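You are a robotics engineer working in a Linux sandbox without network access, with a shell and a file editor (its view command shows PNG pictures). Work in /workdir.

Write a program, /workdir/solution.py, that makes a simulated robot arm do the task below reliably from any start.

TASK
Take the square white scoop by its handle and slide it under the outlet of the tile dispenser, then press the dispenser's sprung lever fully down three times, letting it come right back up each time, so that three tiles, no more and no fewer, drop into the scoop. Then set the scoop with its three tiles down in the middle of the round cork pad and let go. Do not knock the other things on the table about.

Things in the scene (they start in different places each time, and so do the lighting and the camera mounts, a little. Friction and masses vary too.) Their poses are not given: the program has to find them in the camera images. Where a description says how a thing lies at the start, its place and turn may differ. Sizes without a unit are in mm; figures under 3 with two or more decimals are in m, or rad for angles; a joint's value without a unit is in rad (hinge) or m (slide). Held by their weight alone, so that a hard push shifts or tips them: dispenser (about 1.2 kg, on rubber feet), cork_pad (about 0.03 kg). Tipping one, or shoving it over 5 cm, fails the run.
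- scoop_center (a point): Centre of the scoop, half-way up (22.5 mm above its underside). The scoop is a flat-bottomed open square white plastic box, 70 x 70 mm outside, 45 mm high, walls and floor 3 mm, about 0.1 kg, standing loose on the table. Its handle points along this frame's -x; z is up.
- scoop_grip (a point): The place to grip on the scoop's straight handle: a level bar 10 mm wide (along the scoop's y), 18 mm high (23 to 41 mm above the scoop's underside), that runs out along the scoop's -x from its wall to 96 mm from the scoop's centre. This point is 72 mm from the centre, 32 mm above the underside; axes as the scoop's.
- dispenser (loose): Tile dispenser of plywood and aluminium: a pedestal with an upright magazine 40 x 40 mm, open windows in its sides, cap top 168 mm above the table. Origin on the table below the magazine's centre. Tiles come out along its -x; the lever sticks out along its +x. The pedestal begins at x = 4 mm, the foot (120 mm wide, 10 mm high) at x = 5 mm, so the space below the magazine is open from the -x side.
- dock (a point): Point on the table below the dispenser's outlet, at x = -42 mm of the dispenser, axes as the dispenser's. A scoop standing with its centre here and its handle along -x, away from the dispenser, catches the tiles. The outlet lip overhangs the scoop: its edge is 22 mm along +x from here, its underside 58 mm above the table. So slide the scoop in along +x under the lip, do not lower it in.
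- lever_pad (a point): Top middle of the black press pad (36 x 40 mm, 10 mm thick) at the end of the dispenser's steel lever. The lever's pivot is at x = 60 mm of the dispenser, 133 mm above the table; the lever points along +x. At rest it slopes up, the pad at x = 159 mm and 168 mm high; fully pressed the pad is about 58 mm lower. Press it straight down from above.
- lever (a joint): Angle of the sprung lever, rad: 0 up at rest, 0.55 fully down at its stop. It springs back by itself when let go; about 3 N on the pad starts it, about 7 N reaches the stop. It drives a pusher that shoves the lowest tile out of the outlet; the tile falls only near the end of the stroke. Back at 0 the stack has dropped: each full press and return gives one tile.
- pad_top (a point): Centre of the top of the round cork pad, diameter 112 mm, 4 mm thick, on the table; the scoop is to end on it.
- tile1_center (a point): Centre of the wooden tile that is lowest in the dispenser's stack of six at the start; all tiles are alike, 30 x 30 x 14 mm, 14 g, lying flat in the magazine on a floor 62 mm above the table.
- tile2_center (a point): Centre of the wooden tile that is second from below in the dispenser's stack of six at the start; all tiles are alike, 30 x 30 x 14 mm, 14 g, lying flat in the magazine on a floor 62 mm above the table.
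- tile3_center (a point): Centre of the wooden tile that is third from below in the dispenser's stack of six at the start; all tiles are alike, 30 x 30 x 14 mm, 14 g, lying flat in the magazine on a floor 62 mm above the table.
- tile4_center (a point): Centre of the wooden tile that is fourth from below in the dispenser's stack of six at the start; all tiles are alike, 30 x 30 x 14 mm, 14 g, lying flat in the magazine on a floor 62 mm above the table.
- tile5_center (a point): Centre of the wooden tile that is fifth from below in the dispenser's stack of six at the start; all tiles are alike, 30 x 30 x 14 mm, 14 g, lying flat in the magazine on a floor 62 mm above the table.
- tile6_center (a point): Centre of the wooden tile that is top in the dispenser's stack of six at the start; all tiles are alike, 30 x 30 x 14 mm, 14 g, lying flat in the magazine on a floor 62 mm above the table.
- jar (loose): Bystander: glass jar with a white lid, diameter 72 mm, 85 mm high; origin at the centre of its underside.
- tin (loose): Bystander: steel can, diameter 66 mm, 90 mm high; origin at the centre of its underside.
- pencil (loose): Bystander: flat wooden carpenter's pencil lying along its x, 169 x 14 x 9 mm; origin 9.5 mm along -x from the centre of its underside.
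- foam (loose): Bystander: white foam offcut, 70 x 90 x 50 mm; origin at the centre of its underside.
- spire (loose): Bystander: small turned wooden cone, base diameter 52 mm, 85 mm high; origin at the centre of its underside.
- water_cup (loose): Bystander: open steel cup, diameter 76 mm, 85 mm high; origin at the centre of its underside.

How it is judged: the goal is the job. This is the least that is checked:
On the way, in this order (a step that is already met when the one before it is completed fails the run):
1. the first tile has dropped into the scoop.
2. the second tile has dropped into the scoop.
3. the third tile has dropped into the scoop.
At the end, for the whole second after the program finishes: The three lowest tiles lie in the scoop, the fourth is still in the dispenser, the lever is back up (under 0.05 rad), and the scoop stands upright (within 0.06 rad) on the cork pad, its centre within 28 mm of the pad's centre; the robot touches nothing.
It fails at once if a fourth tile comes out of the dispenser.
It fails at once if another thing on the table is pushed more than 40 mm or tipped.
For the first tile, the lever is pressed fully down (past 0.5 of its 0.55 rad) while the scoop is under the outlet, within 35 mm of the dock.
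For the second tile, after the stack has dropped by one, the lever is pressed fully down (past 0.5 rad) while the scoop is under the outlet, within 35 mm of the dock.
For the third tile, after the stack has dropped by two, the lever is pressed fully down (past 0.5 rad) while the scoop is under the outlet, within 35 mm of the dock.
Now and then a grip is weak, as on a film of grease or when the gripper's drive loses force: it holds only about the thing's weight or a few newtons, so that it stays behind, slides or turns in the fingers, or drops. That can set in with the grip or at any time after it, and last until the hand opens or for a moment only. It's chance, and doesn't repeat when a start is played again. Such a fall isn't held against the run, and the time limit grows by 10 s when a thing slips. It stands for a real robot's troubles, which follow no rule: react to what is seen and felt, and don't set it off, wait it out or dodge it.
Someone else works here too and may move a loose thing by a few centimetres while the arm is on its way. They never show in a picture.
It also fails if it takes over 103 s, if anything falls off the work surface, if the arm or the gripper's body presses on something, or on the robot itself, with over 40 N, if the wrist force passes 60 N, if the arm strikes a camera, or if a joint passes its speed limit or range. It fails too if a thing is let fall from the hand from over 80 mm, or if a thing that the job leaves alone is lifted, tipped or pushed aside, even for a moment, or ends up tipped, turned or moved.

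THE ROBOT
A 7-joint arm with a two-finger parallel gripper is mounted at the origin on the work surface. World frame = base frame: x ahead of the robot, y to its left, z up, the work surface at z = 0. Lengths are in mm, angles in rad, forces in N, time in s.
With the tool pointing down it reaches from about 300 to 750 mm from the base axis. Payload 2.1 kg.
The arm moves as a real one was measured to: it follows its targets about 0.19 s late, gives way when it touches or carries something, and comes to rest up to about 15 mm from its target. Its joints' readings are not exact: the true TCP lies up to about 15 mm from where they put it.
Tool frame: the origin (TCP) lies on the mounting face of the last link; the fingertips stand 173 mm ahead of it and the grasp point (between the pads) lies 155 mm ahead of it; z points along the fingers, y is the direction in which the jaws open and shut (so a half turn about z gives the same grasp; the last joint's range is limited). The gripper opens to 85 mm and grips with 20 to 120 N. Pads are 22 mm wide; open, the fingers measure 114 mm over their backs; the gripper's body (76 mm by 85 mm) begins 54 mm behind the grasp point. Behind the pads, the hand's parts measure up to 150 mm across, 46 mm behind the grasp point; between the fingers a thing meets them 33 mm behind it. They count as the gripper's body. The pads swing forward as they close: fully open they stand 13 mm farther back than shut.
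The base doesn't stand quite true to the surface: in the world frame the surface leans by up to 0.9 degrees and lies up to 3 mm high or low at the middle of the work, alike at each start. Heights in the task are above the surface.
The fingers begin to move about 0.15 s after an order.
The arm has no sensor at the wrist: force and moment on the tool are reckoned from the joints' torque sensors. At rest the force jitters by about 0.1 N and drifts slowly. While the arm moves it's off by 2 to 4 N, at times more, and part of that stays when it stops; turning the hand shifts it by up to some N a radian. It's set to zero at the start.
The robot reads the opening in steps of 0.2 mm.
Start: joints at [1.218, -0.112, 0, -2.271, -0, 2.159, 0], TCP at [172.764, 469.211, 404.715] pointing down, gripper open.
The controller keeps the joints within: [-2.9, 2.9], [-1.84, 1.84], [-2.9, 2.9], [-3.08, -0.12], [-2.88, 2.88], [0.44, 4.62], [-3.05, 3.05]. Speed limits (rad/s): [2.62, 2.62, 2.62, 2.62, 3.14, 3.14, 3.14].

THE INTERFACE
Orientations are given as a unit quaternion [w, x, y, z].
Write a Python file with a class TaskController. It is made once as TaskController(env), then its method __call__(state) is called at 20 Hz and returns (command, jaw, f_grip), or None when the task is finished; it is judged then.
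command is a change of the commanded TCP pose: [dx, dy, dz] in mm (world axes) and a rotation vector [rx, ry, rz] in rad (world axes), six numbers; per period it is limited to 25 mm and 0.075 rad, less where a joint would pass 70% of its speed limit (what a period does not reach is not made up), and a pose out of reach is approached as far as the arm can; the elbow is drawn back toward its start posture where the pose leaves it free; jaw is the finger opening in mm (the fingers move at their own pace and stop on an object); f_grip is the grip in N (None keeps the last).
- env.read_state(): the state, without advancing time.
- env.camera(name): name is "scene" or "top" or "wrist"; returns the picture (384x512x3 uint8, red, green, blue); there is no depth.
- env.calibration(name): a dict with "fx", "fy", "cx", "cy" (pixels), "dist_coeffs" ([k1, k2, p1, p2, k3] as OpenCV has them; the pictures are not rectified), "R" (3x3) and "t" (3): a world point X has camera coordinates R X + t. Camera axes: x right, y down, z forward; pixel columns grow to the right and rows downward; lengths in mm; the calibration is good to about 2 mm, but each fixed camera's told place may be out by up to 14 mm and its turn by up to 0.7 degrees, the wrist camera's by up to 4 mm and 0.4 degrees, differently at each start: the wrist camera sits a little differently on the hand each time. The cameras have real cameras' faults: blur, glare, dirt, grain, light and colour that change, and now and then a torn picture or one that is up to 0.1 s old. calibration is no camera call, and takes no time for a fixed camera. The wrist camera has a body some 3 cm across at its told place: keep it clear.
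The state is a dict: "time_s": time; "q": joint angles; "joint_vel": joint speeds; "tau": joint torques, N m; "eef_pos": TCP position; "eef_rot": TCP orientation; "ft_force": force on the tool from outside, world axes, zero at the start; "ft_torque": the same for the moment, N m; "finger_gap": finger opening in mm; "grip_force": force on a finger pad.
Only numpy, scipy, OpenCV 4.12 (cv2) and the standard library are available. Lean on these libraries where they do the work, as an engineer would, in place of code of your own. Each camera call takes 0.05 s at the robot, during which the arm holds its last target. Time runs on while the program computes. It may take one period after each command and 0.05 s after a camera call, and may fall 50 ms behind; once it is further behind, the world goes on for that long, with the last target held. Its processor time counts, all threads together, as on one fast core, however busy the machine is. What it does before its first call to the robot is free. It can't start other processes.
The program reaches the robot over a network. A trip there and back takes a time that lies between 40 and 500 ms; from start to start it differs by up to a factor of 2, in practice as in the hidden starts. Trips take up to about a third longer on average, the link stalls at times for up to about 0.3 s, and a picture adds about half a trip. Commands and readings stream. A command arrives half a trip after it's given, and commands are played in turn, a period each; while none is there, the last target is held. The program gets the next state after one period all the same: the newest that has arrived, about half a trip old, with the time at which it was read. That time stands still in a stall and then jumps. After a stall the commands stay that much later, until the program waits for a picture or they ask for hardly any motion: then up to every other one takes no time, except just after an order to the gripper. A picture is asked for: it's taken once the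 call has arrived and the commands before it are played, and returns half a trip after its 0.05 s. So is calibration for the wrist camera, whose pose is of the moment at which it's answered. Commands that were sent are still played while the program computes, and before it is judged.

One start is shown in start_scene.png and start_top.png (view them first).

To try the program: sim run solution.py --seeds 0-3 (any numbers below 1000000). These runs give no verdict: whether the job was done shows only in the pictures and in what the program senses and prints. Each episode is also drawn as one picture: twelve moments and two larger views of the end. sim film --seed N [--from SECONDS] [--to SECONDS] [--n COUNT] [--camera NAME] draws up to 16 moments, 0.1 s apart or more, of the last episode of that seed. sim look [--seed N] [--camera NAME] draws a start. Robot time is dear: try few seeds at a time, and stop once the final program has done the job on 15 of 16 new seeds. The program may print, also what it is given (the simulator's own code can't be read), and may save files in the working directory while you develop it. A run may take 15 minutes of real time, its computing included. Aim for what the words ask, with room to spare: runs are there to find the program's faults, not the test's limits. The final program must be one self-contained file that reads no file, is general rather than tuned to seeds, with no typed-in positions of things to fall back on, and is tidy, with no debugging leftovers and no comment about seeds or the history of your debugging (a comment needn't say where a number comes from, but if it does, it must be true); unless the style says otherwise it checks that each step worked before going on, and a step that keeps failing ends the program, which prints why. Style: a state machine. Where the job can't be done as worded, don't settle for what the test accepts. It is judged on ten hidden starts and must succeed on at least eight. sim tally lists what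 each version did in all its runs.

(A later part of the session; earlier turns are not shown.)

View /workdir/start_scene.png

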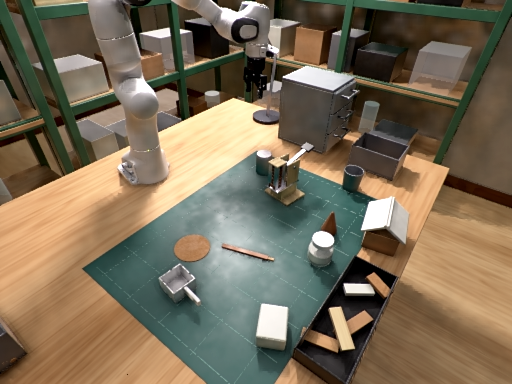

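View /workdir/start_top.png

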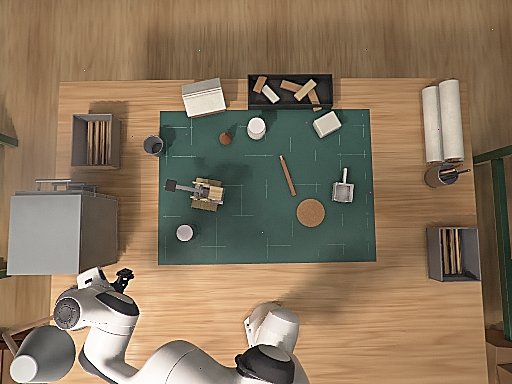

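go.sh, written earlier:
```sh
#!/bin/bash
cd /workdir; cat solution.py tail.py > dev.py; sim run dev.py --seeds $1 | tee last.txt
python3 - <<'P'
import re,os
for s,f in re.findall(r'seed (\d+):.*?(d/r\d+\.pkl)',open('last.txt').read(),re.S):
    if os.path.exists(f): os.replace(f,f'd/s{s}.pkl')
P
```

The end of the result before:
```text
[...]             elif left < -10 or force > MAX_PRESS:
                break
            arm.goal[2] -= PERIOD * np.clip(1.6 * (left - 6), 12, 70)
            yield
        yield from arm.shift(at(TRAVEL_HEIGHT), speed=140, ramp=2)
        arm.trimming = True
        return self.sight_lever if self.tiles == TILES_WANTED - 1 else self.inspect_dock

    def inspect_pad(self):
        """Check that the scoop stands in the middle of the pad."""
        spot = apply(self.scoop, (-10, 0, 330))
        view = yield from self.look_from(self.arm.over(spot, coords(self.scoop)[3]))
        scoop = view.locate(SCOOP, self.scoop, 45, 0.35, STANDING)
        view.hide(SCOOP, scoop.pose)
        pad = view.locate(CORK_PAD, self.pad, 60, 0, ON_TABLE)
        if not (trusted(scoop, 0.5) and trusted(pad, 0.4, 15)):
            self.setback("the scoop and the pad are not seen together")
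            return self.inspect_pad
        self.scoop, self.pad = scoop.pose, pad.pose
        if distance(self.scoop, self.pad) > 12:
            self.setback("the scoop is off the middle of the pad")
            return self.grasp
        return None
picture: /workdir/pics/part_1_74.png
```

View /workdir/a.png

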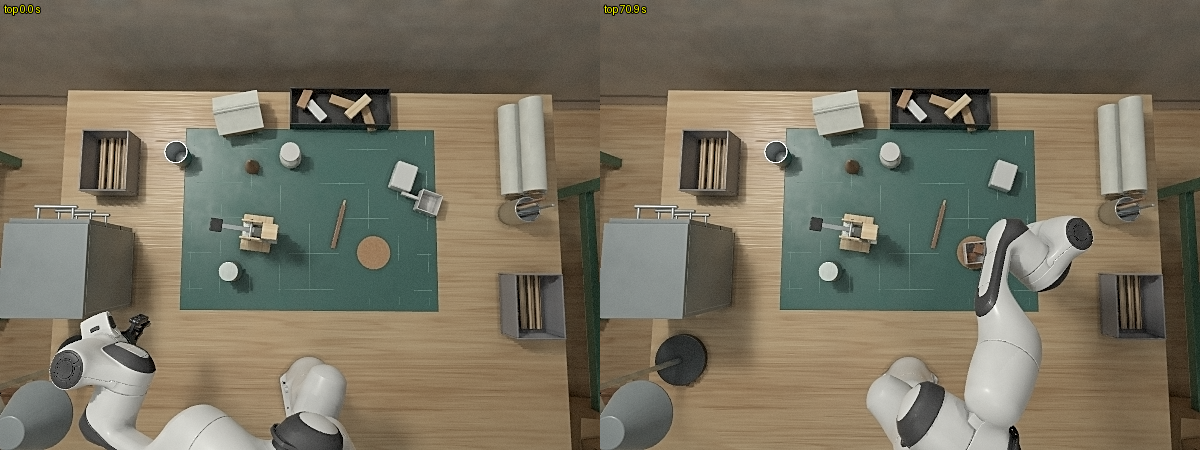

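```bash
cd /workdir; python3 - <<'E'
from ed import *
between("DISPENSER = [\n","CORK_PAD =",'''FOOT = Box((5, 105), 60, (0, 10), WOOD)
PEDESTAL = Box((4, 95), 30, (10, 58))
FLOOR = Box((-20, 95), 30, (58, 62))
MAGAZINE = Box((-20, 20), 21, (62, 163))
CAP = Box((-22.6, 22.6), 22.6, (163, 168), WOOD)
BEARING = Box((28, 90), 29, (62, 155))
LEVER = Box((-110, -18), 7, (-13, -8), STEEL, LEVER_PAD)
PRESS_PAD = Box((-16.3, 17.8), 19.6, (-9, 0), BLACK, LEVER_PAD)     # less its rounded edges
DISPENSER = [FOOT, PEDESTAL, FLOOR, MAGAZINE, CAP, BEARING, LEVER, PRESS_PAD]
''')
rep("DISPENSER[:2]","[FOOT, CAP]");rep("DISPENSER[:4]","DISPENSER");rep("[DISPENSER[1], *DISPENSER[4:6]]","[FLOOR, MAGAZINE, CAP]")
rep("            drop = np.where(np.isin(material, GLOSSY)[:, None], np.maximum(drop, -0.35 * drop), drop)\n","            glossy = np.isin(material, GLOSSY)\n            drop[glossy] = np.maximum(drop, -0.35 * drop)[glossy]\n")
rep("        return (1 - u) * start[:, None] + u * last + 3 * u * (1 - u) * ((1 - u) * v[:3] + u * v[3:6])\n","        bend = 3 * u * (1 - u) * ((1 - u) * v[:3] + u * v[3:6])\n        return (1 - u) * start[:, None] + u * last + bend\n")
rep("Where along the path a scoop that had drooped in the fingers would begin to hit flat things.","Where to halt and check the grip: just before a drooping scoop would hit a flat thing.")
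rep("Allow for the dispenser having been moved while the held scoop hides it from the wrist.","See from the top whether the dispenser, now out of the wrist's view, was moved.")
rep("Book the last press. A tile that lands squarely on another adds no wood to the picture.","Book the last press. A tile that lands squarely on another shows no new wood.")
rep("        return [(model, self.expected(name)) for name, model in models.items() if name in self.layout]","        return [(models[name], self.expected(name)) for name in models if name in self.layout]")
rep("        view = yield from self.look_from(self.arm.over(apply(guess, (120, 0, 440)), coords(guess)[3]))\n","        spot = apply(guess, (120, 0, 440))\n        view = yield from self.look_from(self.arm.over(spot, coords(guess)[3]))\n")
rep("            fit = max(fit, view.locate(SCOOP, self.scoop, 135, np.pi, LEANING), key=lambda f: f.points)\n","            anywhere = view.locate(SCOOP, self.scoop, 135, np.pi, LEANING)\n            fit = max(fit, anywhere, key=lambda f: f.points)\n")
rep('''    def move(self, *targets, speed=380, **options):
        return self.follow([unwound(T) for T in targets], speed, **options)''','''    def move(self, target):
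        """Travel to a pose through free space."""
        return self.follow([unwound(target)], speed=380)''')
rep("Like move(), for nearby targets: the wrist is never wound the long way round.","Go through nearby poses; the wrist is never wound the long way round.")
rep("    def lower_onto(self, height):\n",'    def lower_onto(self, height):\n        """Lower the held scoop until it stands on a surface at about this height."""\n')
rep("PRESS_X = 155\n","PRESS_X = 155                                           # of the fingers' heel on the dispenser\n")
save()
E
awk 'length>100{print FNR}' solution.py
cat > fin.py <<'E'
import sys,cv2,numpy as np,subprocess,glob,os
rows=[]
for s in sys.argv[1:]:
    f=subprocess.run(f'sim film --seed {s} --n 2 --camera top',shell=True,capture_output=True,text=True).stdout.split()[-1]
    t=cv2.imread(f); a,b=t[100:330,150:460],t[100:330,750:1060]
    d=np.dstack([a[...,2],a[...,2],b[...,2]])
    w=cv2.imread(max(glob.glob(f'pics/film_*_{s}.png'),key=os.path.getmtime))[675+80:675+260,210:390]
    r=np.hstack([a,d,cv2.resize(w,(230,230),interpolation=cv2.INTER_CUBIC)]); cv2.putText(r,s,(3,225),0,.7,(0,0,255),2); rows.append(r)
cv2.imwrite('b.png',cv2.resize(np.vstack([np.hstack(rows[i:i+2]) for i in range(0,len(rows),2)]),None,fx=1.18,fy=1.18))
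E
sim run solution.py --seeds 1001-1008 > f1.txt; grep -vE " s  [a-z_]+$|drawn|printed" f1.txt; python3 fin.py $(seq 1001 1008)
```

View /workdir/b.png

```text
seed 1001: ran (87.19 s, 1.45 s of it while the program computed)
  peaks (forces smoothed over 0.04 s; joint_speed as a share of its limit): {'wrist_N': 35.77, 'joint_speed': 0.55}; upsets: ['scoop was moved 31 mm at 9.9 s']
     24.1 s    the scoop met something on the way into the dock
     27.8 s    the scoop is not under the outlet
     40.2 s    the scoop met something on the way into the dock
     44.2 s    the scoop is not under the outlet
     55.9 s    the scoop met something on the way into the dock
     59.6 s    the scoop is not under the outlet
     70.8 s    the scoop met something on the way into the dock
     74.5 s    the scoop is not under the outlet
     85.7 s  giving up: the scoop met something on the way into the dock, 5 times
seed 1002: ran (68.63 s, 1.05 s of it while the program computed)
  peaks (forces smoothed over 0.04 s; joint_speed as a share of its limit): {'wrist_N': 10.94, 'joint_speed': 0.38}
     32.5 s    tile 1: stop felt True, new wood seen True
     42.1 s    tile 2: stop felt True, new wood seen True
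     52.6 s    tile 3: stop felt True, new wood seen True
     67.3 s  done: the scoop stands on the pad with 3 tiles
seed 1003: ran (68.82 s, 1.08 s of it while the program computed)
  peaks (forces smoothed over 0.04 s; joint_speed as a share of its limit): {'wrist_N': 12.0, 'joint_speed': 0.46}; upsets: ['scoop was moved 34 mm at 6.2 s']
     33.5 s    tile 1: stop felt True, new wood seen True
     42.0 s    tile 2: stop felt True, new wood seen True
     51.7 s    tile 3: stop felt True, new wood seen True
     67.5 s  done: the scoop stands on the pad with 3 tiles
seed 1004: ran (71.06 s, 1.1 s of it while the program computed)
  peaks (forces smoothed over 0.04 s; joint_speed as a share of its limit): {'wrist_N': 11.86, 'joint_speed': 0.43}; upsets: ['scoop was moved 32 mm at 7.8 s']
     33.4 s    tile 1: stop felt True, new wood seen True
     42.9 s    tile 2: stop felt True, new wood seen True
     53.0 s    tile 3: stop felt True, new wood seen True
     69.7 s  done: the scoop stands on the pad with 3 tiles
seed 1005: ran (69.56 s, 1.5 s of it while the program computed)
  peaks (forces smoothed over 0.04 s; joint_speed as a share of its limit): {'wrist_N': 10.96, 'joint_speed': 0.43}
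     36.3 s    tile 1: stop felt True, new wood seen True
     45.2 s    tile 2: stop felt True, new wood seen True
     55.1 s    tile 3: stop felt True, new wood seen False
     68.2 s  done: the scoop stands on the pad with 3 tiles
seed 1006: ran (68.84 s, 1.42 s of it while the program computed)
  peaks (forces smoothed over 0.04 s; joint_speed as a share of its limit): {'wrist_N': 9.92, 'joint_speed': 0.41}; upsets: ['scoop was moved 27 mm at 9.2 s']
     34.5 s    tile 1: stop felt True, new wood seen True
     43.7 s    tile 2: stop felt True, new wood seen True
     53.3 s    tile 3: stop felt True, new wood seen True
     67.5 s  done: the scoop stands on the pad with 3 tiles
seed 1007: ran (69.03 s, 1.22 s of it while the program computed)
  peaks (forces smoothed over 0.04 s; joint_speed as a share of its limit): {'wrist_N': 10.09, 'joint_speed': 0.41}; upsets: ['scoop was moved 19 mm at 6.0 s']
     32.8 s    tile 1: stop felt True, new wood seen True
     42.6 s    tile 2: stop felt True, new wood seen True
     52.9 s    tile 3: stop felt True, new wood seen False
     67.7 s  done: the scoop stands on the pad with 3 tiles
seed 1008: ran (16.07 s, 0.75 s of it while the program computed)
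  peaks (forces smoothed over 0.04 s; joint_speed as a share of its limit): {'wrist_N': 9.99, 'joint_speed': 0.51}; upsets: ['scoop was moved 19 mm at 6.4 s']
      8.7 s    the cork pad is not seen clearly
     11.1 s    the cork pad is not seen clearly
     12.4 s    the cork pad is not seen clearly
     13.6 s    the cork pad is not seen clearly
     14.7 s  giving up: the cork pad is not seen clearly, 5 times
8 run
```

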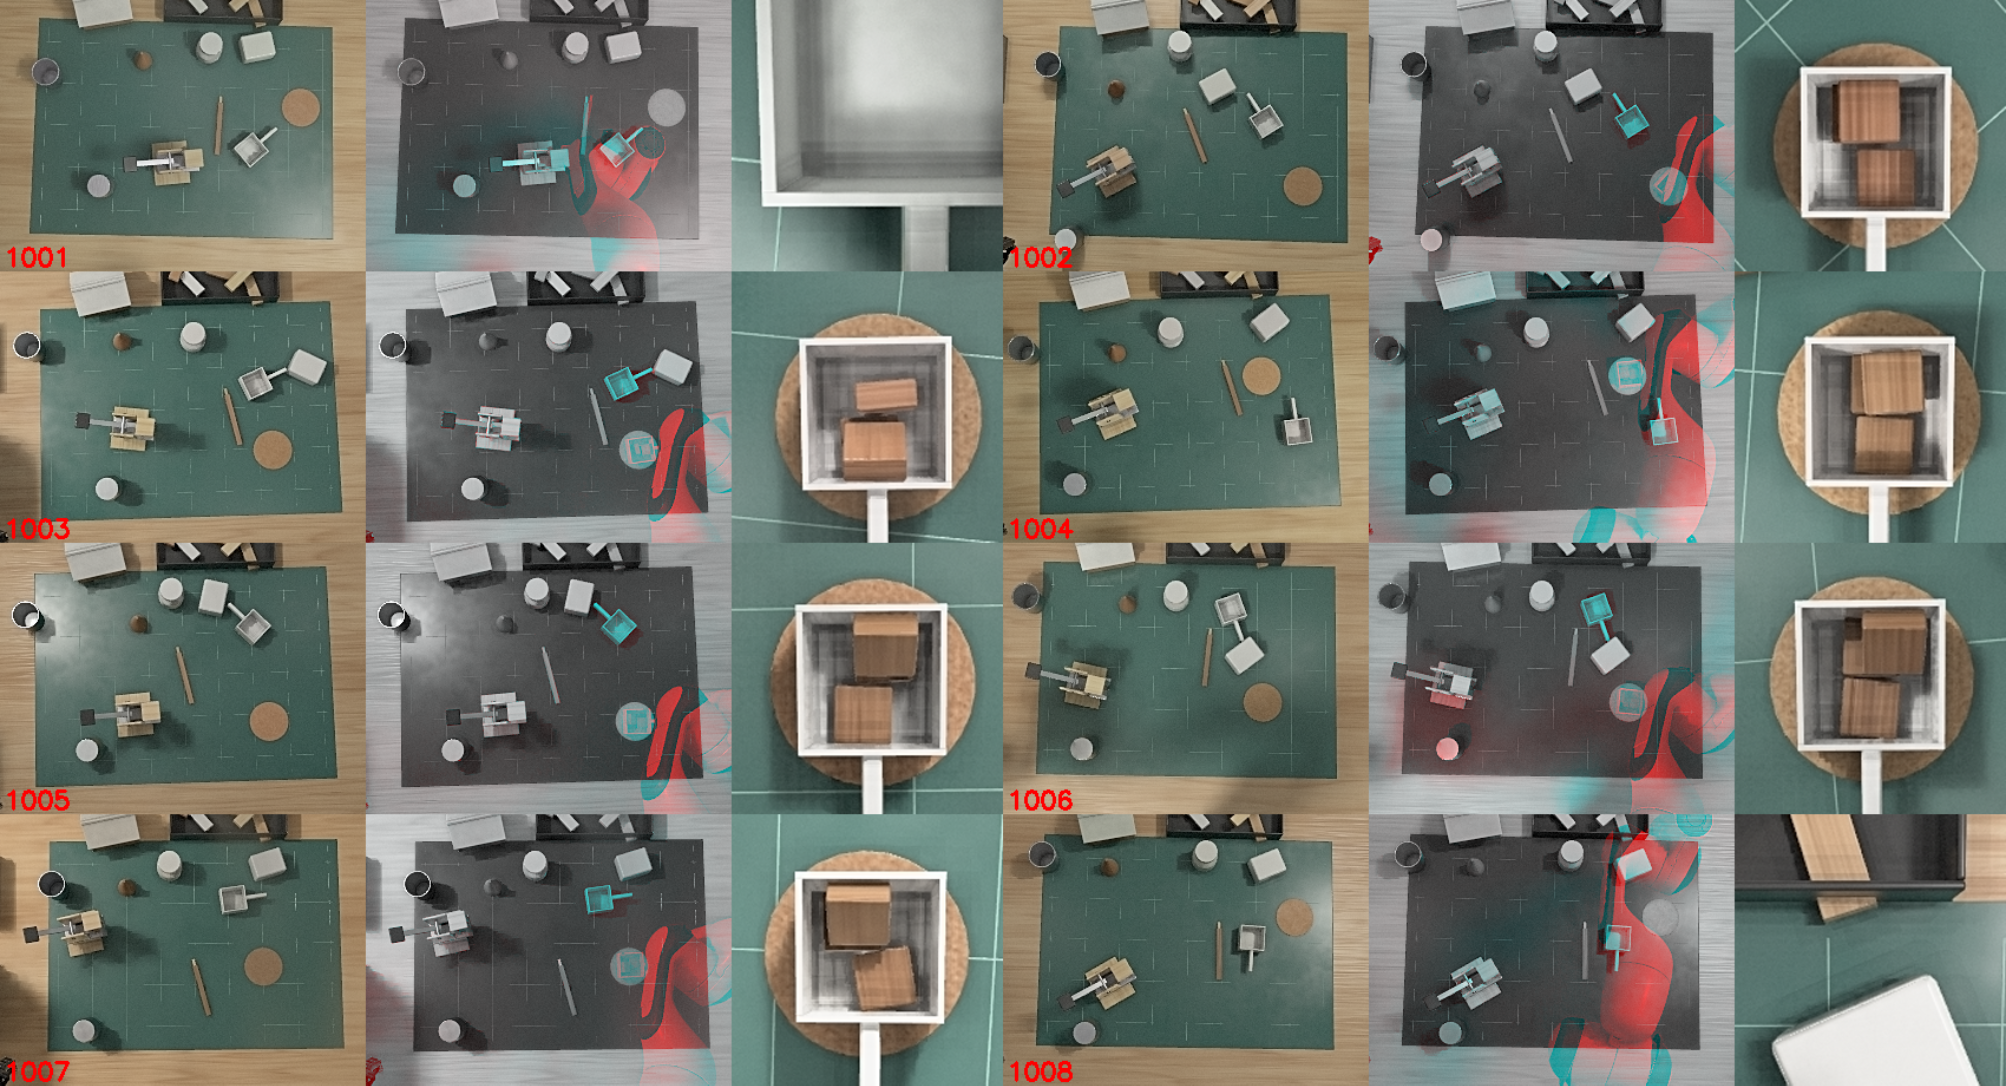

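```bash
cd /workdir; f=$(sim look --seed 1008 --camera top | cut -d' ' -f2); cp $f looks/top_1008.png; sed -i 's/^        _D\[.log.\].append/        if st["time_s"]>_STOP: r=None\n&/; s/^_D=dict/_STOP=29\n&/' tail.py; ./go.sh 1001; python3 show.py 1001; python3 tr.py 1001 17 27 4; sim film --seed 1001 --from 19 --to 25 --n 4 --camera scene; python3 -c "
import cv2,numpy as np,glob,os
a=cv2.imread(max(glob.glob('pics/part*'),key=os.path.getmtime)); b=cv2.imread('looks/top_1008.png')[60:290,130:420]; b=cv2.resize(b,(int(290*a.shape[0]/230),a.shape[0])); cv2.imwrite('b.png',np.hstack([a,b]))"
```

View /workdir/a.png

View /workdir/b.png

```text
seed 1001: ran (30.51 s, 0.97 s of it while the program computed)
  peaks (forces smoothed over 0.04 s; joint_speed as a share of its limit): {'wrist_N': 36.5, 'joint_speed': 0.55}; upsets: ['scoop was moved 31 mm at 10.5 s']
  printed:
    d/r218188796.pkl
     24.6 s    the scoop met something on the way into the dock
     28.3 s    the scoop is not under the outlet
seed 1001 drawn, picture: /workdir/pics/film_29_1001.png
1 run
0.1 survey | 0.1 find_dispenser | 5.5 find_pad | 9.3 find_scoop | 12.1 grasp | 15.8 lift | 17.2 carry | 20.6 dock | 24.6   the scoop met something on the way into the dock | 25.8 release | 26.3 back_off | 26.8 inspect_dock | 28.3   the scoop is not under the outlet | 28.3 grasp
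5.5 find_dispenser DISPENSER [451.1 -29.7   7.2] [ 1.688  0.036 -0.031] 0.99 217
9.3 find_pad CORK_PAD [ 606.4 -339.8   13.6] [ 0.065 -0.     0.   ] 1.00 117
12.1 find_scoop SCOOP [ 494.  -162.4   10.5] [ 2.299 -0.001 -0.001] 0.92 123
13.9 grasp SCOOP [ 494.5 -163.1    9.3] [ 2.304 -0.001 -0.003] 0.92 98
17.2 lift SCOOP [ 501.8 -164.4   24.6] [ 2.312  0.01  -0.006] 0.80 53 grip [-72.494   2.543  42.025  -0.01   -0.002   0.002]
19.4 carry SCOOP [ 448.9 -149.2   31.4] [ 1.726  0.006 -0.004] 0.94 62 grip [-73.831   1.896  42.126  -0.01    0.003   0.002]
20.9 dock SCOOP [450.9 -90.   25.6] [ 1.688 -0.003 -0.002] 0.95 63 grip [-73.431   2.357  43.043  -0.008   0.004   0.005]
28.3 inspect_dock DISPENSER [441.2 -19.4   7.3] [1.695 0.    0.   ] 1.00 33
28.3 inspect_dock SCOOP [443.6 -76.1   9.7] [ 1.625  0.    -0.   ] 0.87 99
17.38 carry [-212.3  -73.5   65.9] [-210.3  -83.1   62.9] b [0.3 0.6 1.7] F [ 3.4 -6.4 -1. ] 7.7 98
17.57 carry [-229.3  -55.    65.8] [-210.2  -83.    62.9] b [-1.6  1.5  2.7] F [ 3.3 -6.2 -1. ] 7.7 98
17.79 carry [-241.4  -30.    65.5] [-214.8  -77.1   61.4] b [-3.2  2.4  4.1] F [ 4.9 -5.8 -1.4] 7.7 98
17.98 carry [-232.2   -8.5   65. ] [-229.4  -57.3   60.4] b [-4.1  2.9  5.9] F [ 4.2 -6.8 -2.4] 7.7 98
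18.18 carry [-213.6    1.9   64.7] [-243.8  -30.8   61.1] b [-4.2  3.5  7.7] F [ 3.  -6.3 -1.9] 7.7 98
18.39 carry [-208.2    3.4   64.7] [-235.4   -8.8   61.6] b [-3.7  4.6  9. ] F [ 2.7 -8.3 -2.5] 7.7 98
18.58 carry [-208.2    3.4   64.7] [-215.     2.5   63.4] b [-3.1  4.7  9.9] F [ 2.5 -8.2 -2.7] 7.7 98
18.77 carry [-208.2    3.4   64.7] [-202.5    6.2   67. ] b [-2.3  3.8  9.6] F [ 1.5 -8.4 -3.2] 7.7 98
18.92 carry [-208.2    3.4   64.7] [-201.3    7.    69.1] b [-1.2  2.1  8.5] F [ 1.8 -8.5 -2.9] 7.7 98
19.53 carry [-200.     4.    64.6] [-202.8    6.3   69.5] b [-0.2  0.9  7.2] F [ 1.1 -7.9 -3. ] 7.7 98
19.76 carry [-170.6    3.8   64.3] [-202.7    6.3   69.5] b [0.7 0.9 5.4] F [ 1.  -8.  -2.8] 7.7 98
19.96 carry [-150.9    2.4   64.2] [-196.3    4.9   67.3] b [1.3 1.  4. ] F [ 1.1 -8.5 -2.7] 7.7 98
20.14 carry [-149.5    2.2   64.1] [-174.1    2.    62.7] b [0.9 1.  4. ] F [ 2.9 -8.7 -2.6] 7.7 98
20.36 carry [-149.5    2.2   64.1] [-148.1   -0.9   60.9] b [-0.1  0.9  5.1] F [ 2.4 -7.8 -1.5] 7.7 98
20.56 dock [-148.8    2.2   63.9] [-144.2    0.1   62.2] b [-0.7 -1.   5.8] F [ 3.1 -7.8 -1.3] 7.7 98
21.34 dock [-140.4    2.2   60.1] [-144.4    1.    64.5] b [-1.  -2.2  5.5] F [ 3.3 -7.4 -1.1] 7.7 98
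21.54 dock [-138.4    2.1   49.8] [-144.2    1.7   63.9] b [-1.3 -2.5  4.9] F [ 3.6 -6.7 -0.9] 7.7 98
21.72 dock [-138.4    2.1   46.3] [-142.4    4.2   60.9] b [-0.9 -2.6  4.8] F [ 3.9 -6.3 -1.6] 7.7 98
21.93 dock [-138.4    2.1   46.3] [-139.9    7.4   55.4] b [ 0.6 -2.1  4.9] F [ 2.2 -7.  -2.1] 7.7 98
22.13 dock [-138.4    2.1   46.3] [-139.9    7.5   54. ] b [ 2.4 -1.4  5. ] F [ 0.3 -7.3  4.4] 7.7 99
22.32 dock [-138.4    2.1   46.3] [-139.9    7.5   54. ] b [ 4.3 -0.6  3.3] F [ 0.2 -7.5  4.6] 7.7 99
22.53 dock [-138.4    2.1   46.3] [-139.2    6.9   54.2] b [ 6.1 -0.   0.7] F [ 0.8 -7.4  3.5] 7.7 99
22.73 dock [-138.4    2.1   46.3] [-138.     6.2   54.3] b [ 7.6  0.1 -1.8] F [ 0.  -7.   2.1] 7.7 99
22.94 dock [-138.4    2.1   46.3] [-137.1    5.    54. ] b [ 8.8 -0.1 -4.3] F [-1.3 -6.6  4.5] 7.7 99
23.13 dock [-138.4    2.1   46.3] [-136.7    3.5   53.7] b [ 9.6 -0.6 -6.8] F [-1.4 -6.4  5.9] 7.7 99
23.33 dock [-137.9    2.1   46.3] [-136.8    2.2   53.6] b [ 9.9 -1.2 -9.3] F [-2.3 -6.3  8.3] 7.7 99
23.53 dock [-131.4    2.1   46.3] [-137.1    1.1   53.4] b [  9.7  -1.4 -11.9] F [-2.6 -6.4 10. ] 7.7 100
23.73 dock [-123.4    2.1   46.3] [-137.1    0.5   53.3] b [  9.1  -1.5 -14.4] F [-2.7 -8.  11.9] 7.7 100
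23.94 dock [-116.4    2.1   46.3] [-134.4   -0.8   53.4] b [  8.3  -1.6 -16.9] F [-1.5 -9.2 10.9] 7.7 100
24.13 dock [-115.4    2.1   46.3] [-128.    -3.8   53.3] b [  6.6  -1.8 -19.4] F [ 0.3 -9.7 11.6] 7.7 100
24.33 dock [-115.4    2.1   46.3] [-121.8   -6.5   53.1] b [  4.2  -2.1 -21.9] F [  0.8 -10.2  12.6] 7.7 100
24.53 dock [-115.4    2.1   46.3] [-121.    -6.9   53. ] b [  1.6  -2.3 -24.3] F [  0.3 -10.7  14.5] 7.7 100
24.73 dock [-119.9    2.1   46.3] [-121.1   -6.7   52.8] b [ -0.9  -1.1 -26.6] F [ -0.1 -10.3  17.4] 7.7 101
24.93 dock [-131.9    2.1   46.3] [-121.1   -6.6   52.5] b [ -3.4  -1.1 -28.9] F [ -0.8 -10.3  20.6] 7.7 101
25.12 dock [-138.4    2.1   46.3] [-121.5   -6.5   52.5] b [ -5.9  -1.4 -30. ] F [ 1.1 -6.  18.1] 7.7 101
25.32 dock [-138.5    2.1   42. ] [-125.3   -4.8   52.4] b [ -5.9  -1.4 -30. ] F [ 2.1 -5.9 19.5] 7.7 101
25.54 dock [-138.5    2.2   38.3] [-132.9   -1.6   52.1] b [ -5.9  -1.4 -30. ] F [ 2.8 -6.3 20.4] 7.7 101
25.73 dock [-138.5    2.2   38.3] [-133.7   -1.5   51.6] b [ -5.9  -1.4 -30. ] F [ 1.2 -6.4 24.8] 7.7 102
25.93 release [-138.5    2.2   38.3] [-133.7   -1.5   51.5] b [ -5.9  -1.4 -30. ] F [ 0.8 -6.3 26. ] 7.7 102
26.14 release [-138.5    2.2   38.3] [-133.8   -1.5   51.5] b [ -5.9  -1.4 -30. ] F [ 0.8 -6.2 25.9] 7.7 102
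26.33 back_off [-138.5    2.2   45.8] [-132.4    5.7   29.9] b [ -5.9  -1.4 -30. ] F [ 2.9 -6.6 -2.6] 32.2 0
26.53 back_off [-138.5    2.2   83.3] [-132.1    7.8   22.9] b [ -5.9  -1.4 -30. ] F [-1.3 -5.5  9.9] 35.0 6
26.72 back_off [-138.5    2.2  108.3] [-132.2    7.6   23.6] b [ -5.9  -1.4 -30. ] F [-0.5 -7.  -0.9] 35.0 1
26.93 inspect_dock [-134.1    0.3  123.8] [-132.2    5.5   39.8] b [ -4.6  -3.  -28.9] F [ 1.1 -6.3 -2. ] 35.0 0
picture: /workdir/pics/part_10_1001.png
```

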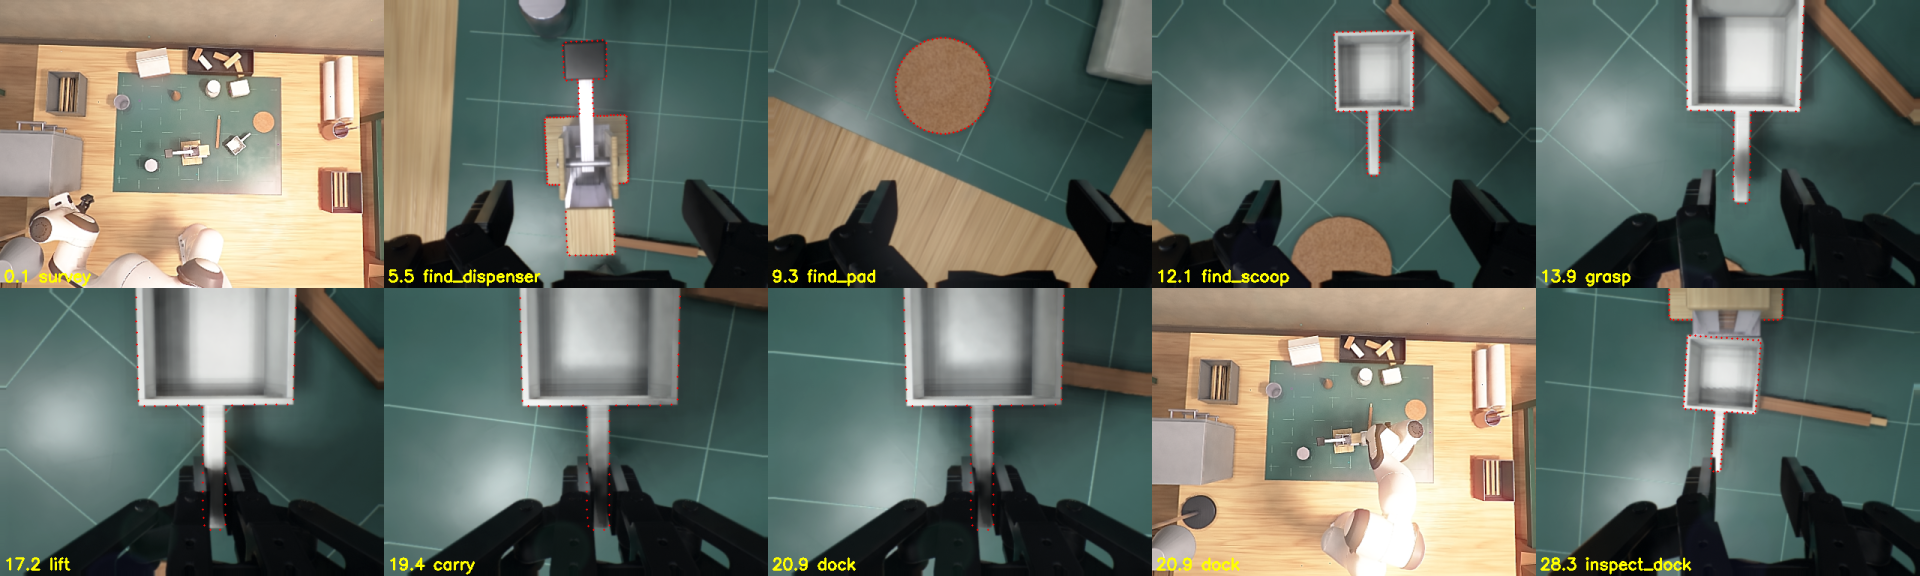

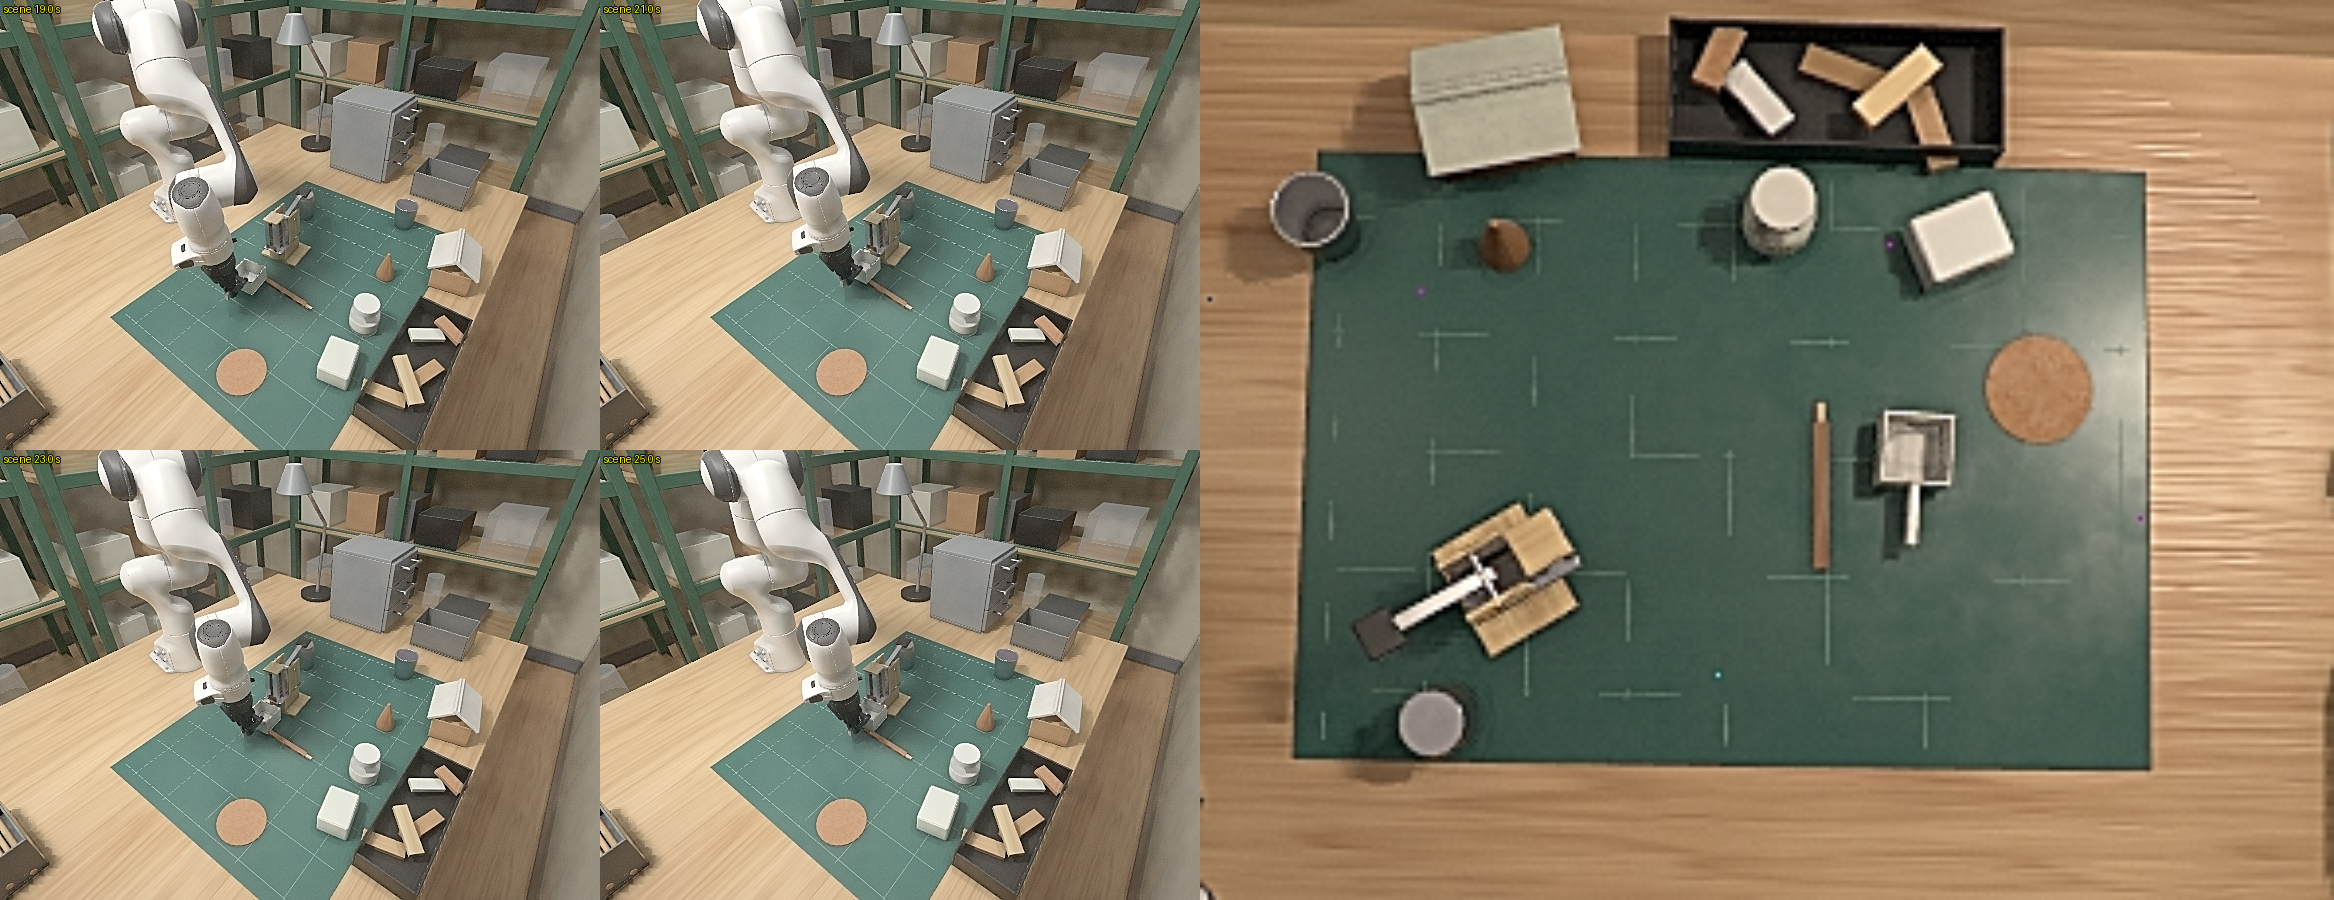

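```bash
cd /workdir; sed -i 's/^_STOP=29/_STOP=8/' tail.py; ./go.sh 1008 >/dev/null; python3 show.py 1008; python3 - <<'E'
from show import *
d=pickle.load(open('d/s1008.pkl','rb'))['views'][0]; v=mk(d); sp,lo=occupied_spots(v)
print(len(sp),[(round(float(a),2),coords(T)[:2].round()) for a,T in candidates(v,sp,CORK_PAD,count=3)]); print({k:coords(T)[:4].round(1) for k,T in find_layout(v).items()})
o=v.rgb[...,::-1].astype(np.uint8).copy(); u=v.project(sp).round().astype(int); o[u[:,1],u[:,0],2]=255
cv2.imwrite('b.png',cv2.resize(o,None,fx=2,fy=2))
E
```

View /workdir/b.png

```text
0.1 survey | 0.1 find_dispenser | 4.6 find_pad
4.6 find_dispenser DISPENSER [445.7 170.4   8.7] [ 2.116  0.039 -0.019] 0.98 217
10678 [(0.4, array([ 801., -223.])), (0.38, array([ 630., -315.])), (0.33, array([813., -28.]))]
{'dispenser': array([448.3, 178.6,  -0. ,   2.1]), 'pad': array([ 800.9, -222.9,   -0. ,   -0. ]), 'scoop': array([ 560.7, -183.8,   -0. ,   -0.1]), 'foam': array([860.7, 274.4,   0. ,   0.2]), 'pencil': array([524.6, -90.6,  -0. ,   0. ]), 'lid_a': array([793.4, -40.1,  -0. ,  -0.2]), 'lid_b': array([282.5, 279.5,  -0. ,   0.2]), 'spire': array([765.6, 239. ,   0. ,   0. ])}
```

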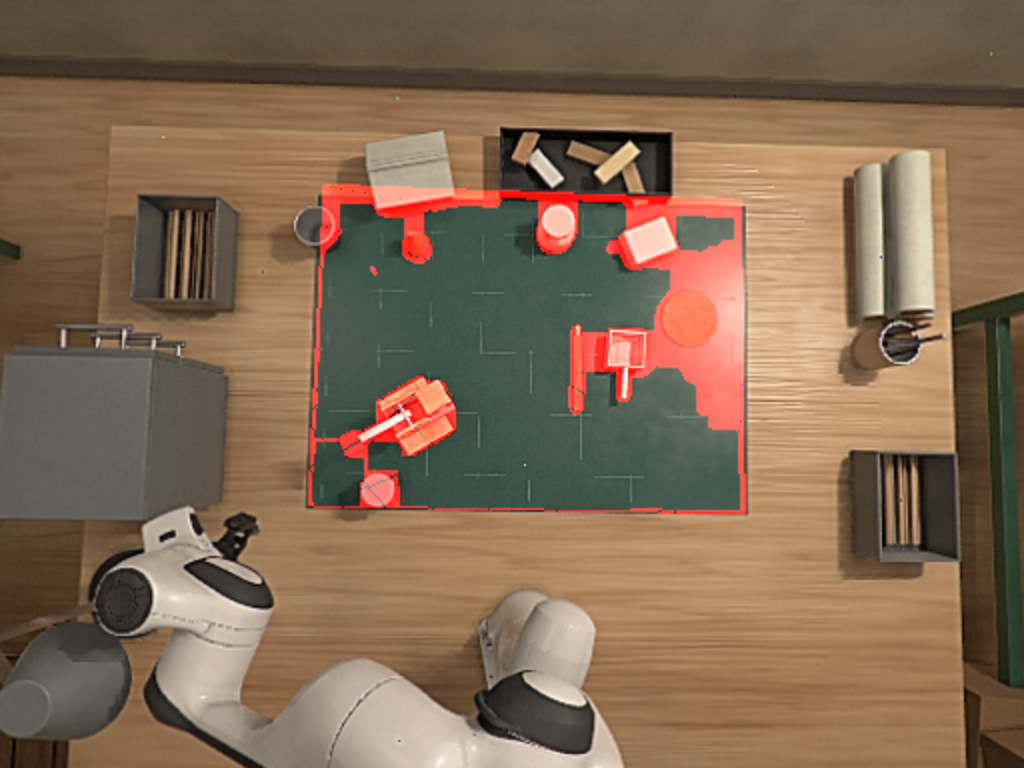

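```bash
cd /workdir; sed -i 's/^_STOP=8/_STOP=999/' tail.py; cp solution.py old.py; python3 - <<'E'
from ed import *
rep("WHITE, WOOD, BLACK, STEEL = range(4)","WHITE, WOOD, BROWN, BLACK, STEEL = range(5)")
rep("{WHITE: np.minimum(red, blue), WOOD: red, BLACK: -green, STEEL: red}","{WHITE: np.minimum(red, blue), WOOD: red, BROWN: 2.2 * red - 1.9 * green,\n                         BLACK: -green, STEEL: red}")
rep("[Disc(56, 0, WOOD)] ","[Disc(56, 0, BROWN)]");rep("(0, 9), WOOD)","(0, 9), BROWN)");rep("Disc(24, 5, WOOD)","Disc(25, 5, BROWN)")
rep('''def find_layout(top):
    """Rough poses of all things by name, or None if one that the job needs is not seen."""''','''def find_layout(top, ruled_out=()):
    """Rough poses of all things by name, or None if one that the job needs is not seen.

    ruled_out lists the (name, pose) pairs that a closer look has shown to be mistaken.
    """''')
rep("    def claim(",'''    def spots_for(name):
        wrong = [(CORK_PAD, T) for other, T in ruled_out if other == name]
        return spots[clearance(spots @ (1, 1j, 0), wrong) > 0]

    def claim(''')
rep("candidates(top, spots, CORK_PAD)",'candidates(top, spots_for("pad"), CORK_PAD)')
rep("candidates(top, spots, SCOOP,",'candidates(top, spots_for("scoop"), SCOOP,')
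rep('''        self.layout = find_layout(self.arm.top_view())
''','''        self.top = self.arm.top_view()
        self.layout = find_layout(self.top)
''')
rep("        self.layout = {}            # poses as the top camera sees them\n","        self.top = None             # the top view from before the arm moved in\n        self.layout = {}            # poses as found in it\n        self.ruled_out = []\n")
rep("    def look_from(",'''    def rule_out(self, name):
        """The wrist camera does not find a thing where the top view had it: take the next best."""
        self.ruled_out.append((name, self.layout[name]))
        self.layout = find_layout(self.top, self.ruled_out) or self.layout

    def look_from(''')
rep('''not seen clearly")
            return self.find_pad
''','''not seen clearly")
            if self.repeats % 2:
                self.rule_out("pad")
            return self.find_pad
''')
rep('''the scoop is not seen clearly")
''','''the scoop is not seen clearly")
            if self.repeats % 2 and self.grip is None:
                self.rule_out("scoop")
                self.scoop = self.expected("scoop")
''')
between("        room, self.docking = plan_docking","        return self.find_scoop","")
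rep("Measure the pad on the way to the scoop, and choose the way into the dock.","Measure the pad on the way to the scoop.")
rep('''self.arm.level(fit.pose)
        return self.find_pad
''','''self.arm.level(fit.pose)
        return self.choose_way_in

    def choose_way_in(self):
        """Choose how to reach the dock, after a closer look at the pencil if it lies near."""
        dock = apply(self.dispenser, [(DOCK_X - 15, 0, 0)])
        if clearance(dock @ (1, 1j, 0), self.obstacles({"pencil": PENCIL}))[0] < 70:
            spot = apply(self.dispenser, (-85, 0, 400))
            view = yield from self.look_from(self.arm.over(spot, coords(self.dispenser)[3]))
            fit = view.locate(PENCIL, self.expected("pencil"), 24, 0.07, ON_TABLE)
            if trusted(fit, 0.5):
                self.first_seen["pencil"] = fit.pose
        room, self.docking = plan_docking(self.dispenser, self.obstacles(TALL_THINGS),
                                          self.obstacles({"pencil": PENCIL, "pad": CORK_PAD}))
        if room < 0:
            raise Failure("other things stand in every way to the outlet")
        return self.find_pad
''')
between("FOOTPRINT_EXCESS =","\n\ndef mid_heading",'''# Points, as complex numbers, that fill the scoop's box.
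BOX_POINTS = np.add.outer(np.linspace(-35, 35, 7), np.linspace(-35j, 35j, 7)).ravel()

# In the dispenser's frame: the scoop is lowered at entry, then slid along inward to docked.
Docking = namedtuple("Docking", "waiting entry docked inward")
''')
between("def plan_docking(","def plan_carry(",'''def plan_docking(dispenser, tall, flat):
    """Room to spare and the way in: straight along +x, unless another thing is too near that."""
    options = np.array(list(product((0, 2, 4), (0, -8, 8), np.arange(-5, 6) * 0.15,
                                    np.linspace(-np.pi / 2, np.pi / 2, 13))))
    deeper, y, skew, course = options.T
    docked = np.minimum(DOCK_X, -35 * (np.cos(skew) + np.abs(np.sin(skew))) - 2) + deeper + 1j * y
    inward, box = np.exp(1j * course), np.outer(np.exp(1j * skew), BOX_POINTS)
    run = np.full(len(options), 20.0)
    for _ in range(12):
        gap = clearance((docked - run * inward)[:, None] + box, [([FLOOR], np.eye(4))]).min(1)
        run += np.maximum(10 - gap, 0)
    stations = docked - np.array([run + 11, run, run / 2, 0 * run]) * inward

    tall, flat = ([(model, inv(dispenser) @ T) for model, T in things] for things in (tall, flat))
    boxes = stations[..., None] + box
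    hand = circles(np.stack([stations.real, stations.imag, np.tile(skew, (4, 1))], 1))[..., 4:]
    room = np.min([clearance(boxes, tall).min((0, 2)), clearance(boxes[1:], flat).min((0, 2)),
                   (clearance(hand, tall) - FOOTPRINT[4:, 2]).min((0, 2))], 0)
    base = complex(*inv(dispenser)[:2, 3])
    overreach = np.maximum(np.abs(hand[..., 1:].mean(2) - base).max(0) - MAX_REACH, 0)
    k = np.argmax(np.interp(room, (-50, 6, 16), (-112, 0, 10)) - overreach - 0.8 * deeper
                  - 0.6 * np.abs(y) - 6 * np.abs(skew) - 3 * np.abs(course))
    waiting, entry, _, end = (pose(p.real, p.imag, yaw=skew[k]) for p in stations[:, k])
    return room[k], Docking(waiting, entry, end, np.array([inward[k].real, inward[k].imag, 0]))


''')
between("    def from_dock(self):","    def obstacles",'''    def from_dock(self):
        """The scoop's offset from the dock, along and across its way in."""
        way = self.docking
        offset = apply(inv(self.dispenser), self.scoop[:3, 3]) - way.docked[:3, 3]
        return offset @ way.inward, np.cross(way.inward, offset)[2]

''')
rep("(self.dispenser @ self.docking.docked)[:3, 0]","self.dispenser[:3, :3] @ self.docking.inward")
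rep("if depth > 0 and abs(across) < 70:","if depth > 0 and along < 35 and abs(across) < 35:")
rep("pose(z=CARRY_HEIGHT) @ outside @ pose(-4)]","pose(z=CARRY_HEIGHT) @ pose(*-2 * inward) @ outside]")
rep("-(depth + 3) * inward","-(depth + 2) * inward")
between("        yield from arm.shift(pose(z=14) @ entry","        blocked = arm.pushed(9)\n        docked",'''        yield from arm.shift(pose(z=14) @ entry, speed=60)
        arm.bearing = arm.force[2] + 5
        yield from arm.shift(entry, speed=60)
        yield from arm.settle(4, 3)
''')
rep('''        yield from self.lower_onto(self.dispenser[2, 3])
''','''        arm.bearing = np.inf
        yield from self.lower_onto(self.dispenser[2, 3])
''')
rep("        self.trimming = True\n        self.jaw","        self.trimming = True\n        self.bearing = np.inf               # above this upward force, the trim stops pushing down\n        self.jaw")
rep("            self.bias += 0.09","            if self.force[2] > self.bearing:\n                error[2] = max(error[2], 0)\n            self.bias += 0.09")
save()
E
cat > t6.py <<'E'
from show import *
import glob,old,time
d=pickle.load(open('d/s1.pkl','rb'))['views'][0]; mg=[]
for s in [*range(1,101),1001,1008]:
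    if s>1000: d=pickle.load(open(f'd/s{s}.pkl','rb'))['views'][0]
    im=d['im'] if s>1000 else cv2.imread(f'looks/top_{s}.png')[...,::-1].copy()
    v=View(im,d['c'],d['cam']); l=find_layout(v); lo=old.find_layout(old.View(im,d['c'],d['cam'])); c=candidates(v,occupied_spots(v)[0],CORK_PAD,count=2); mg.append((round(float(c[0][0]-c[1][0]),2),s))
    df={k:round(distance(l[k],lo[k])) if k in l else None for k in lo if k not in l or distance(l[k],lo[k])>5}
    if df: print(s,'DIFF',df)
    l={k:pose(10,-20)@T for k,T in l.items()}
    tall=[(m,l[n]) for n,m in TALL_THINGS.items() if n in l]; t=time.process_time(); r,w=plan_docking(l['dispenser'],tall,[(PENCIL,l['pencil']),(CORK_PAD,l['pad'])]); t=time.process_time()-t
    if coords(w.docked)[3] or r<16 or w.inward[0]<.99 or s==2: print(s,round(r),coords(w.docked)[[0,1,3]].round(2),w.entry[:2,3].round(),w.inward[:2].round(2))
print(t,sorted(mg)[:6])
for f in sorted(glob.glob('d/s*.pkl')):
    o=''
    for d in pickle.load(open(f,'rb'))['views']:
        for n,g,a,(T,su,pt) in d['fits']:
            if n=='CORK_PAD':
                v=mk(d)
                if len(d['fits'])>1: v.hide(SCOOP,d['fits'][0][3][0])
                F=v.locate(CORK_PAD,g,*a); o+=' | %.2f>%.2f %d d%.1f z%.1f'%(su,F.support,F.points,distance(T,F.pose),F.pose[2,3]-T[2,3])
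    print(f,o[:120])
E
python3 t6.py
```

```text
1 20 [-42.   0.   0.] [-62.  75.] [ 0.26 -0.97]
2 58 [-42.   0.   0.] [-65.   0.] [1. 0.]
6 21 [-42.   0.   0.] [-65.   6.] [ 0.97 -0.26]
9 23 [-42.     0.    -0.15] [-70.   0.] [1. 0.]
14 DIFF {'spire': 228}
14 14 [-45.78   0.    -0.3 ] [-74.  16.] [ 0.87 -0.5 ]
20 5 [-42.     8.    -0.15] [-68.  15.] [ 0.97 -0.26]
35 19 [-50.65   0.    -0.6 ] [-79.   8.] [ 0.97 -0.26]
36 16 [-42.   0.   0.] [-65.  13.] [ 0.87 -0.5 ]
46 20 [-42.   0.   0.] [-65.   6.] [ 0.97 -0.26]
48 19 [-42.   0.   0.] [-62.  75.] [ 0.26 -0.97]
49 DIFF {'spire': 5}
49 21 [-45.78   0.    -0.3 ] [-74.   0.] [1. 0.]
54 17 [-45.78   0.    -0.3 ] [-74.  16.] [ 0.87 -0.5 ]
56 15 [-50.65   0.    -0.6 ] [-79.  28.] [ 0.71 -0.71]
61 DIFF {'spire': 399}
66 21 [-42.     0.    -0.15] [-70.   0.] [1. 0.]
69 -2 [-42.     8.    -0.15] [-68.  15.] [ 0.97 -0.26]
71 19 [-42.   0.   0.] [-65.  13.] [ 0.87 -0.5 ]
80 22 [-42.   0.   0.] [-65.  13.] [ 0.87 -0.5 ]
82 -22 [-47.47   8.    -0.75] [-79.  26.] [ 0.87 -0.5 ]
90 16 [-42.   0.   0.] [-65.  23.] [ 0.71 -0.71]
1001 5 [-38.     8.     0.15] [-70.  63.] [ 0.5  -0.87]
1008 DIFF {'pad': 195, 'foam': 507}
0.048550169999998616 [(0.21, 67), (0.22, 39), (0.23, 43), (0.26, 9), (0.27, 33), (0.28, 19)]
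d/s1.pkl  | 1.00>1.00 117 d0.1 z1.9 | 1.00>1.00 75 d0.1 z-0.0 | 1.00>1.00 72 d0.2 z0.0
d/s10.pkl  | 1.00>1.00 117 d0.0 z2.6 | 1.00>0.96 50 d0.0 z0.0 | 1.00>0.94 75 d0.2 z-0.0
d/s1001.pkl  | 1.00>1.00 117 d0.1 z1.7
d/s1008.pkl 
d/s14.pkl  | 1.00>1.00 117 d0.1 z1.9 | 0.97>0.93 40 d0.1 z0.0 | 1.00>0.00 0 d0.3 z0.0
d/s2.pkl  | 1.00>1.00 117 d0.1 z1.8 | 1.00>1.00 37 d0.1 z0.0 | 1.00>1.00 83 d0.1 z0.0
d/s20.pkl  | 1.00>1.00 117 d0.2 z1.7 | 0.98>1.00 46 d0.0 z0.0 | 1.00>0.99 84 d0.1 z-0.0
d/s21.pkl  | 1.00>1.00 117 d0.1 z2.0 | 0.76>0.71 32 d0.2 z0.0 | 0.99>1.00 82 d0.1 z-0.0
d/s23.pkl  | 1.00>1.00 117 d0.1 z2.4 | 1.00>1.00 42 d0.1 z0.0 | 0.99>1.00 82 d0.0 z0.0
d/s3.pkl  | 1.00>1.00 117 d0.1 z2.1 | 0.84>0.80 36 d0.1 z0.0 | 1.00>1.00 83 d0.0 z-0.0
d/s35.pkl  | 1.00>1.00 117 d0.2 z2.2 | 1.00>1.00 44 d0.1 z0.0 | 1.00>1.00 83 d0.1 z0.0
d/s46.pkl  | 1.00>1.00 117 d0.1 z2.2 | 0.97>1.00 37 d0.3 z-0.0 | 1.00>0.12 10 d0.2 z0.0
d/s49.pkl  | 1.00>1.00 117 d0.2 z2.0 | 0.90>0.81 39 d0.0 z0.0 | 1.00>0.99 83 d0.1 z-0.0
d/s6.pkl  | 1.00>1.00 117 d0.1 z1.5 | 0.82>0.61 31 d0.1 z-0.0 | 1.00>0.96 80 d0.1 z0.0
d/s69.pkl  | 1.00>1.00 117 d0.2 z1.6 | 0.64>0.40 17 d0.0 z0.0 | 0.98>0.99 81 d0.1 z0.0
d/s74.pkl  | 1.00>1.00 117 d0.1 z2.0 | 0.91>0.78 35 d0.1 z-0.0 | 0.99>0.95 79 d0.1 z0.0
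d/s82.pkl  | 1.00>1.00 117 d0.2 z2.0
d/s83.pkl  | 1.00>1.00 117 d0.1 z1.5 | 0.91>0.78 36 d0.1 z0.0 | 1.00>1.00 84 d0.1 z-0.0
d/s9.pkl  | 1.00>1.00 117 d0.0 z2.2 | 1.00>1.00 48 d0.1 z-0.0 | 1.00>1.00 84 d0.1 z-0.0
```

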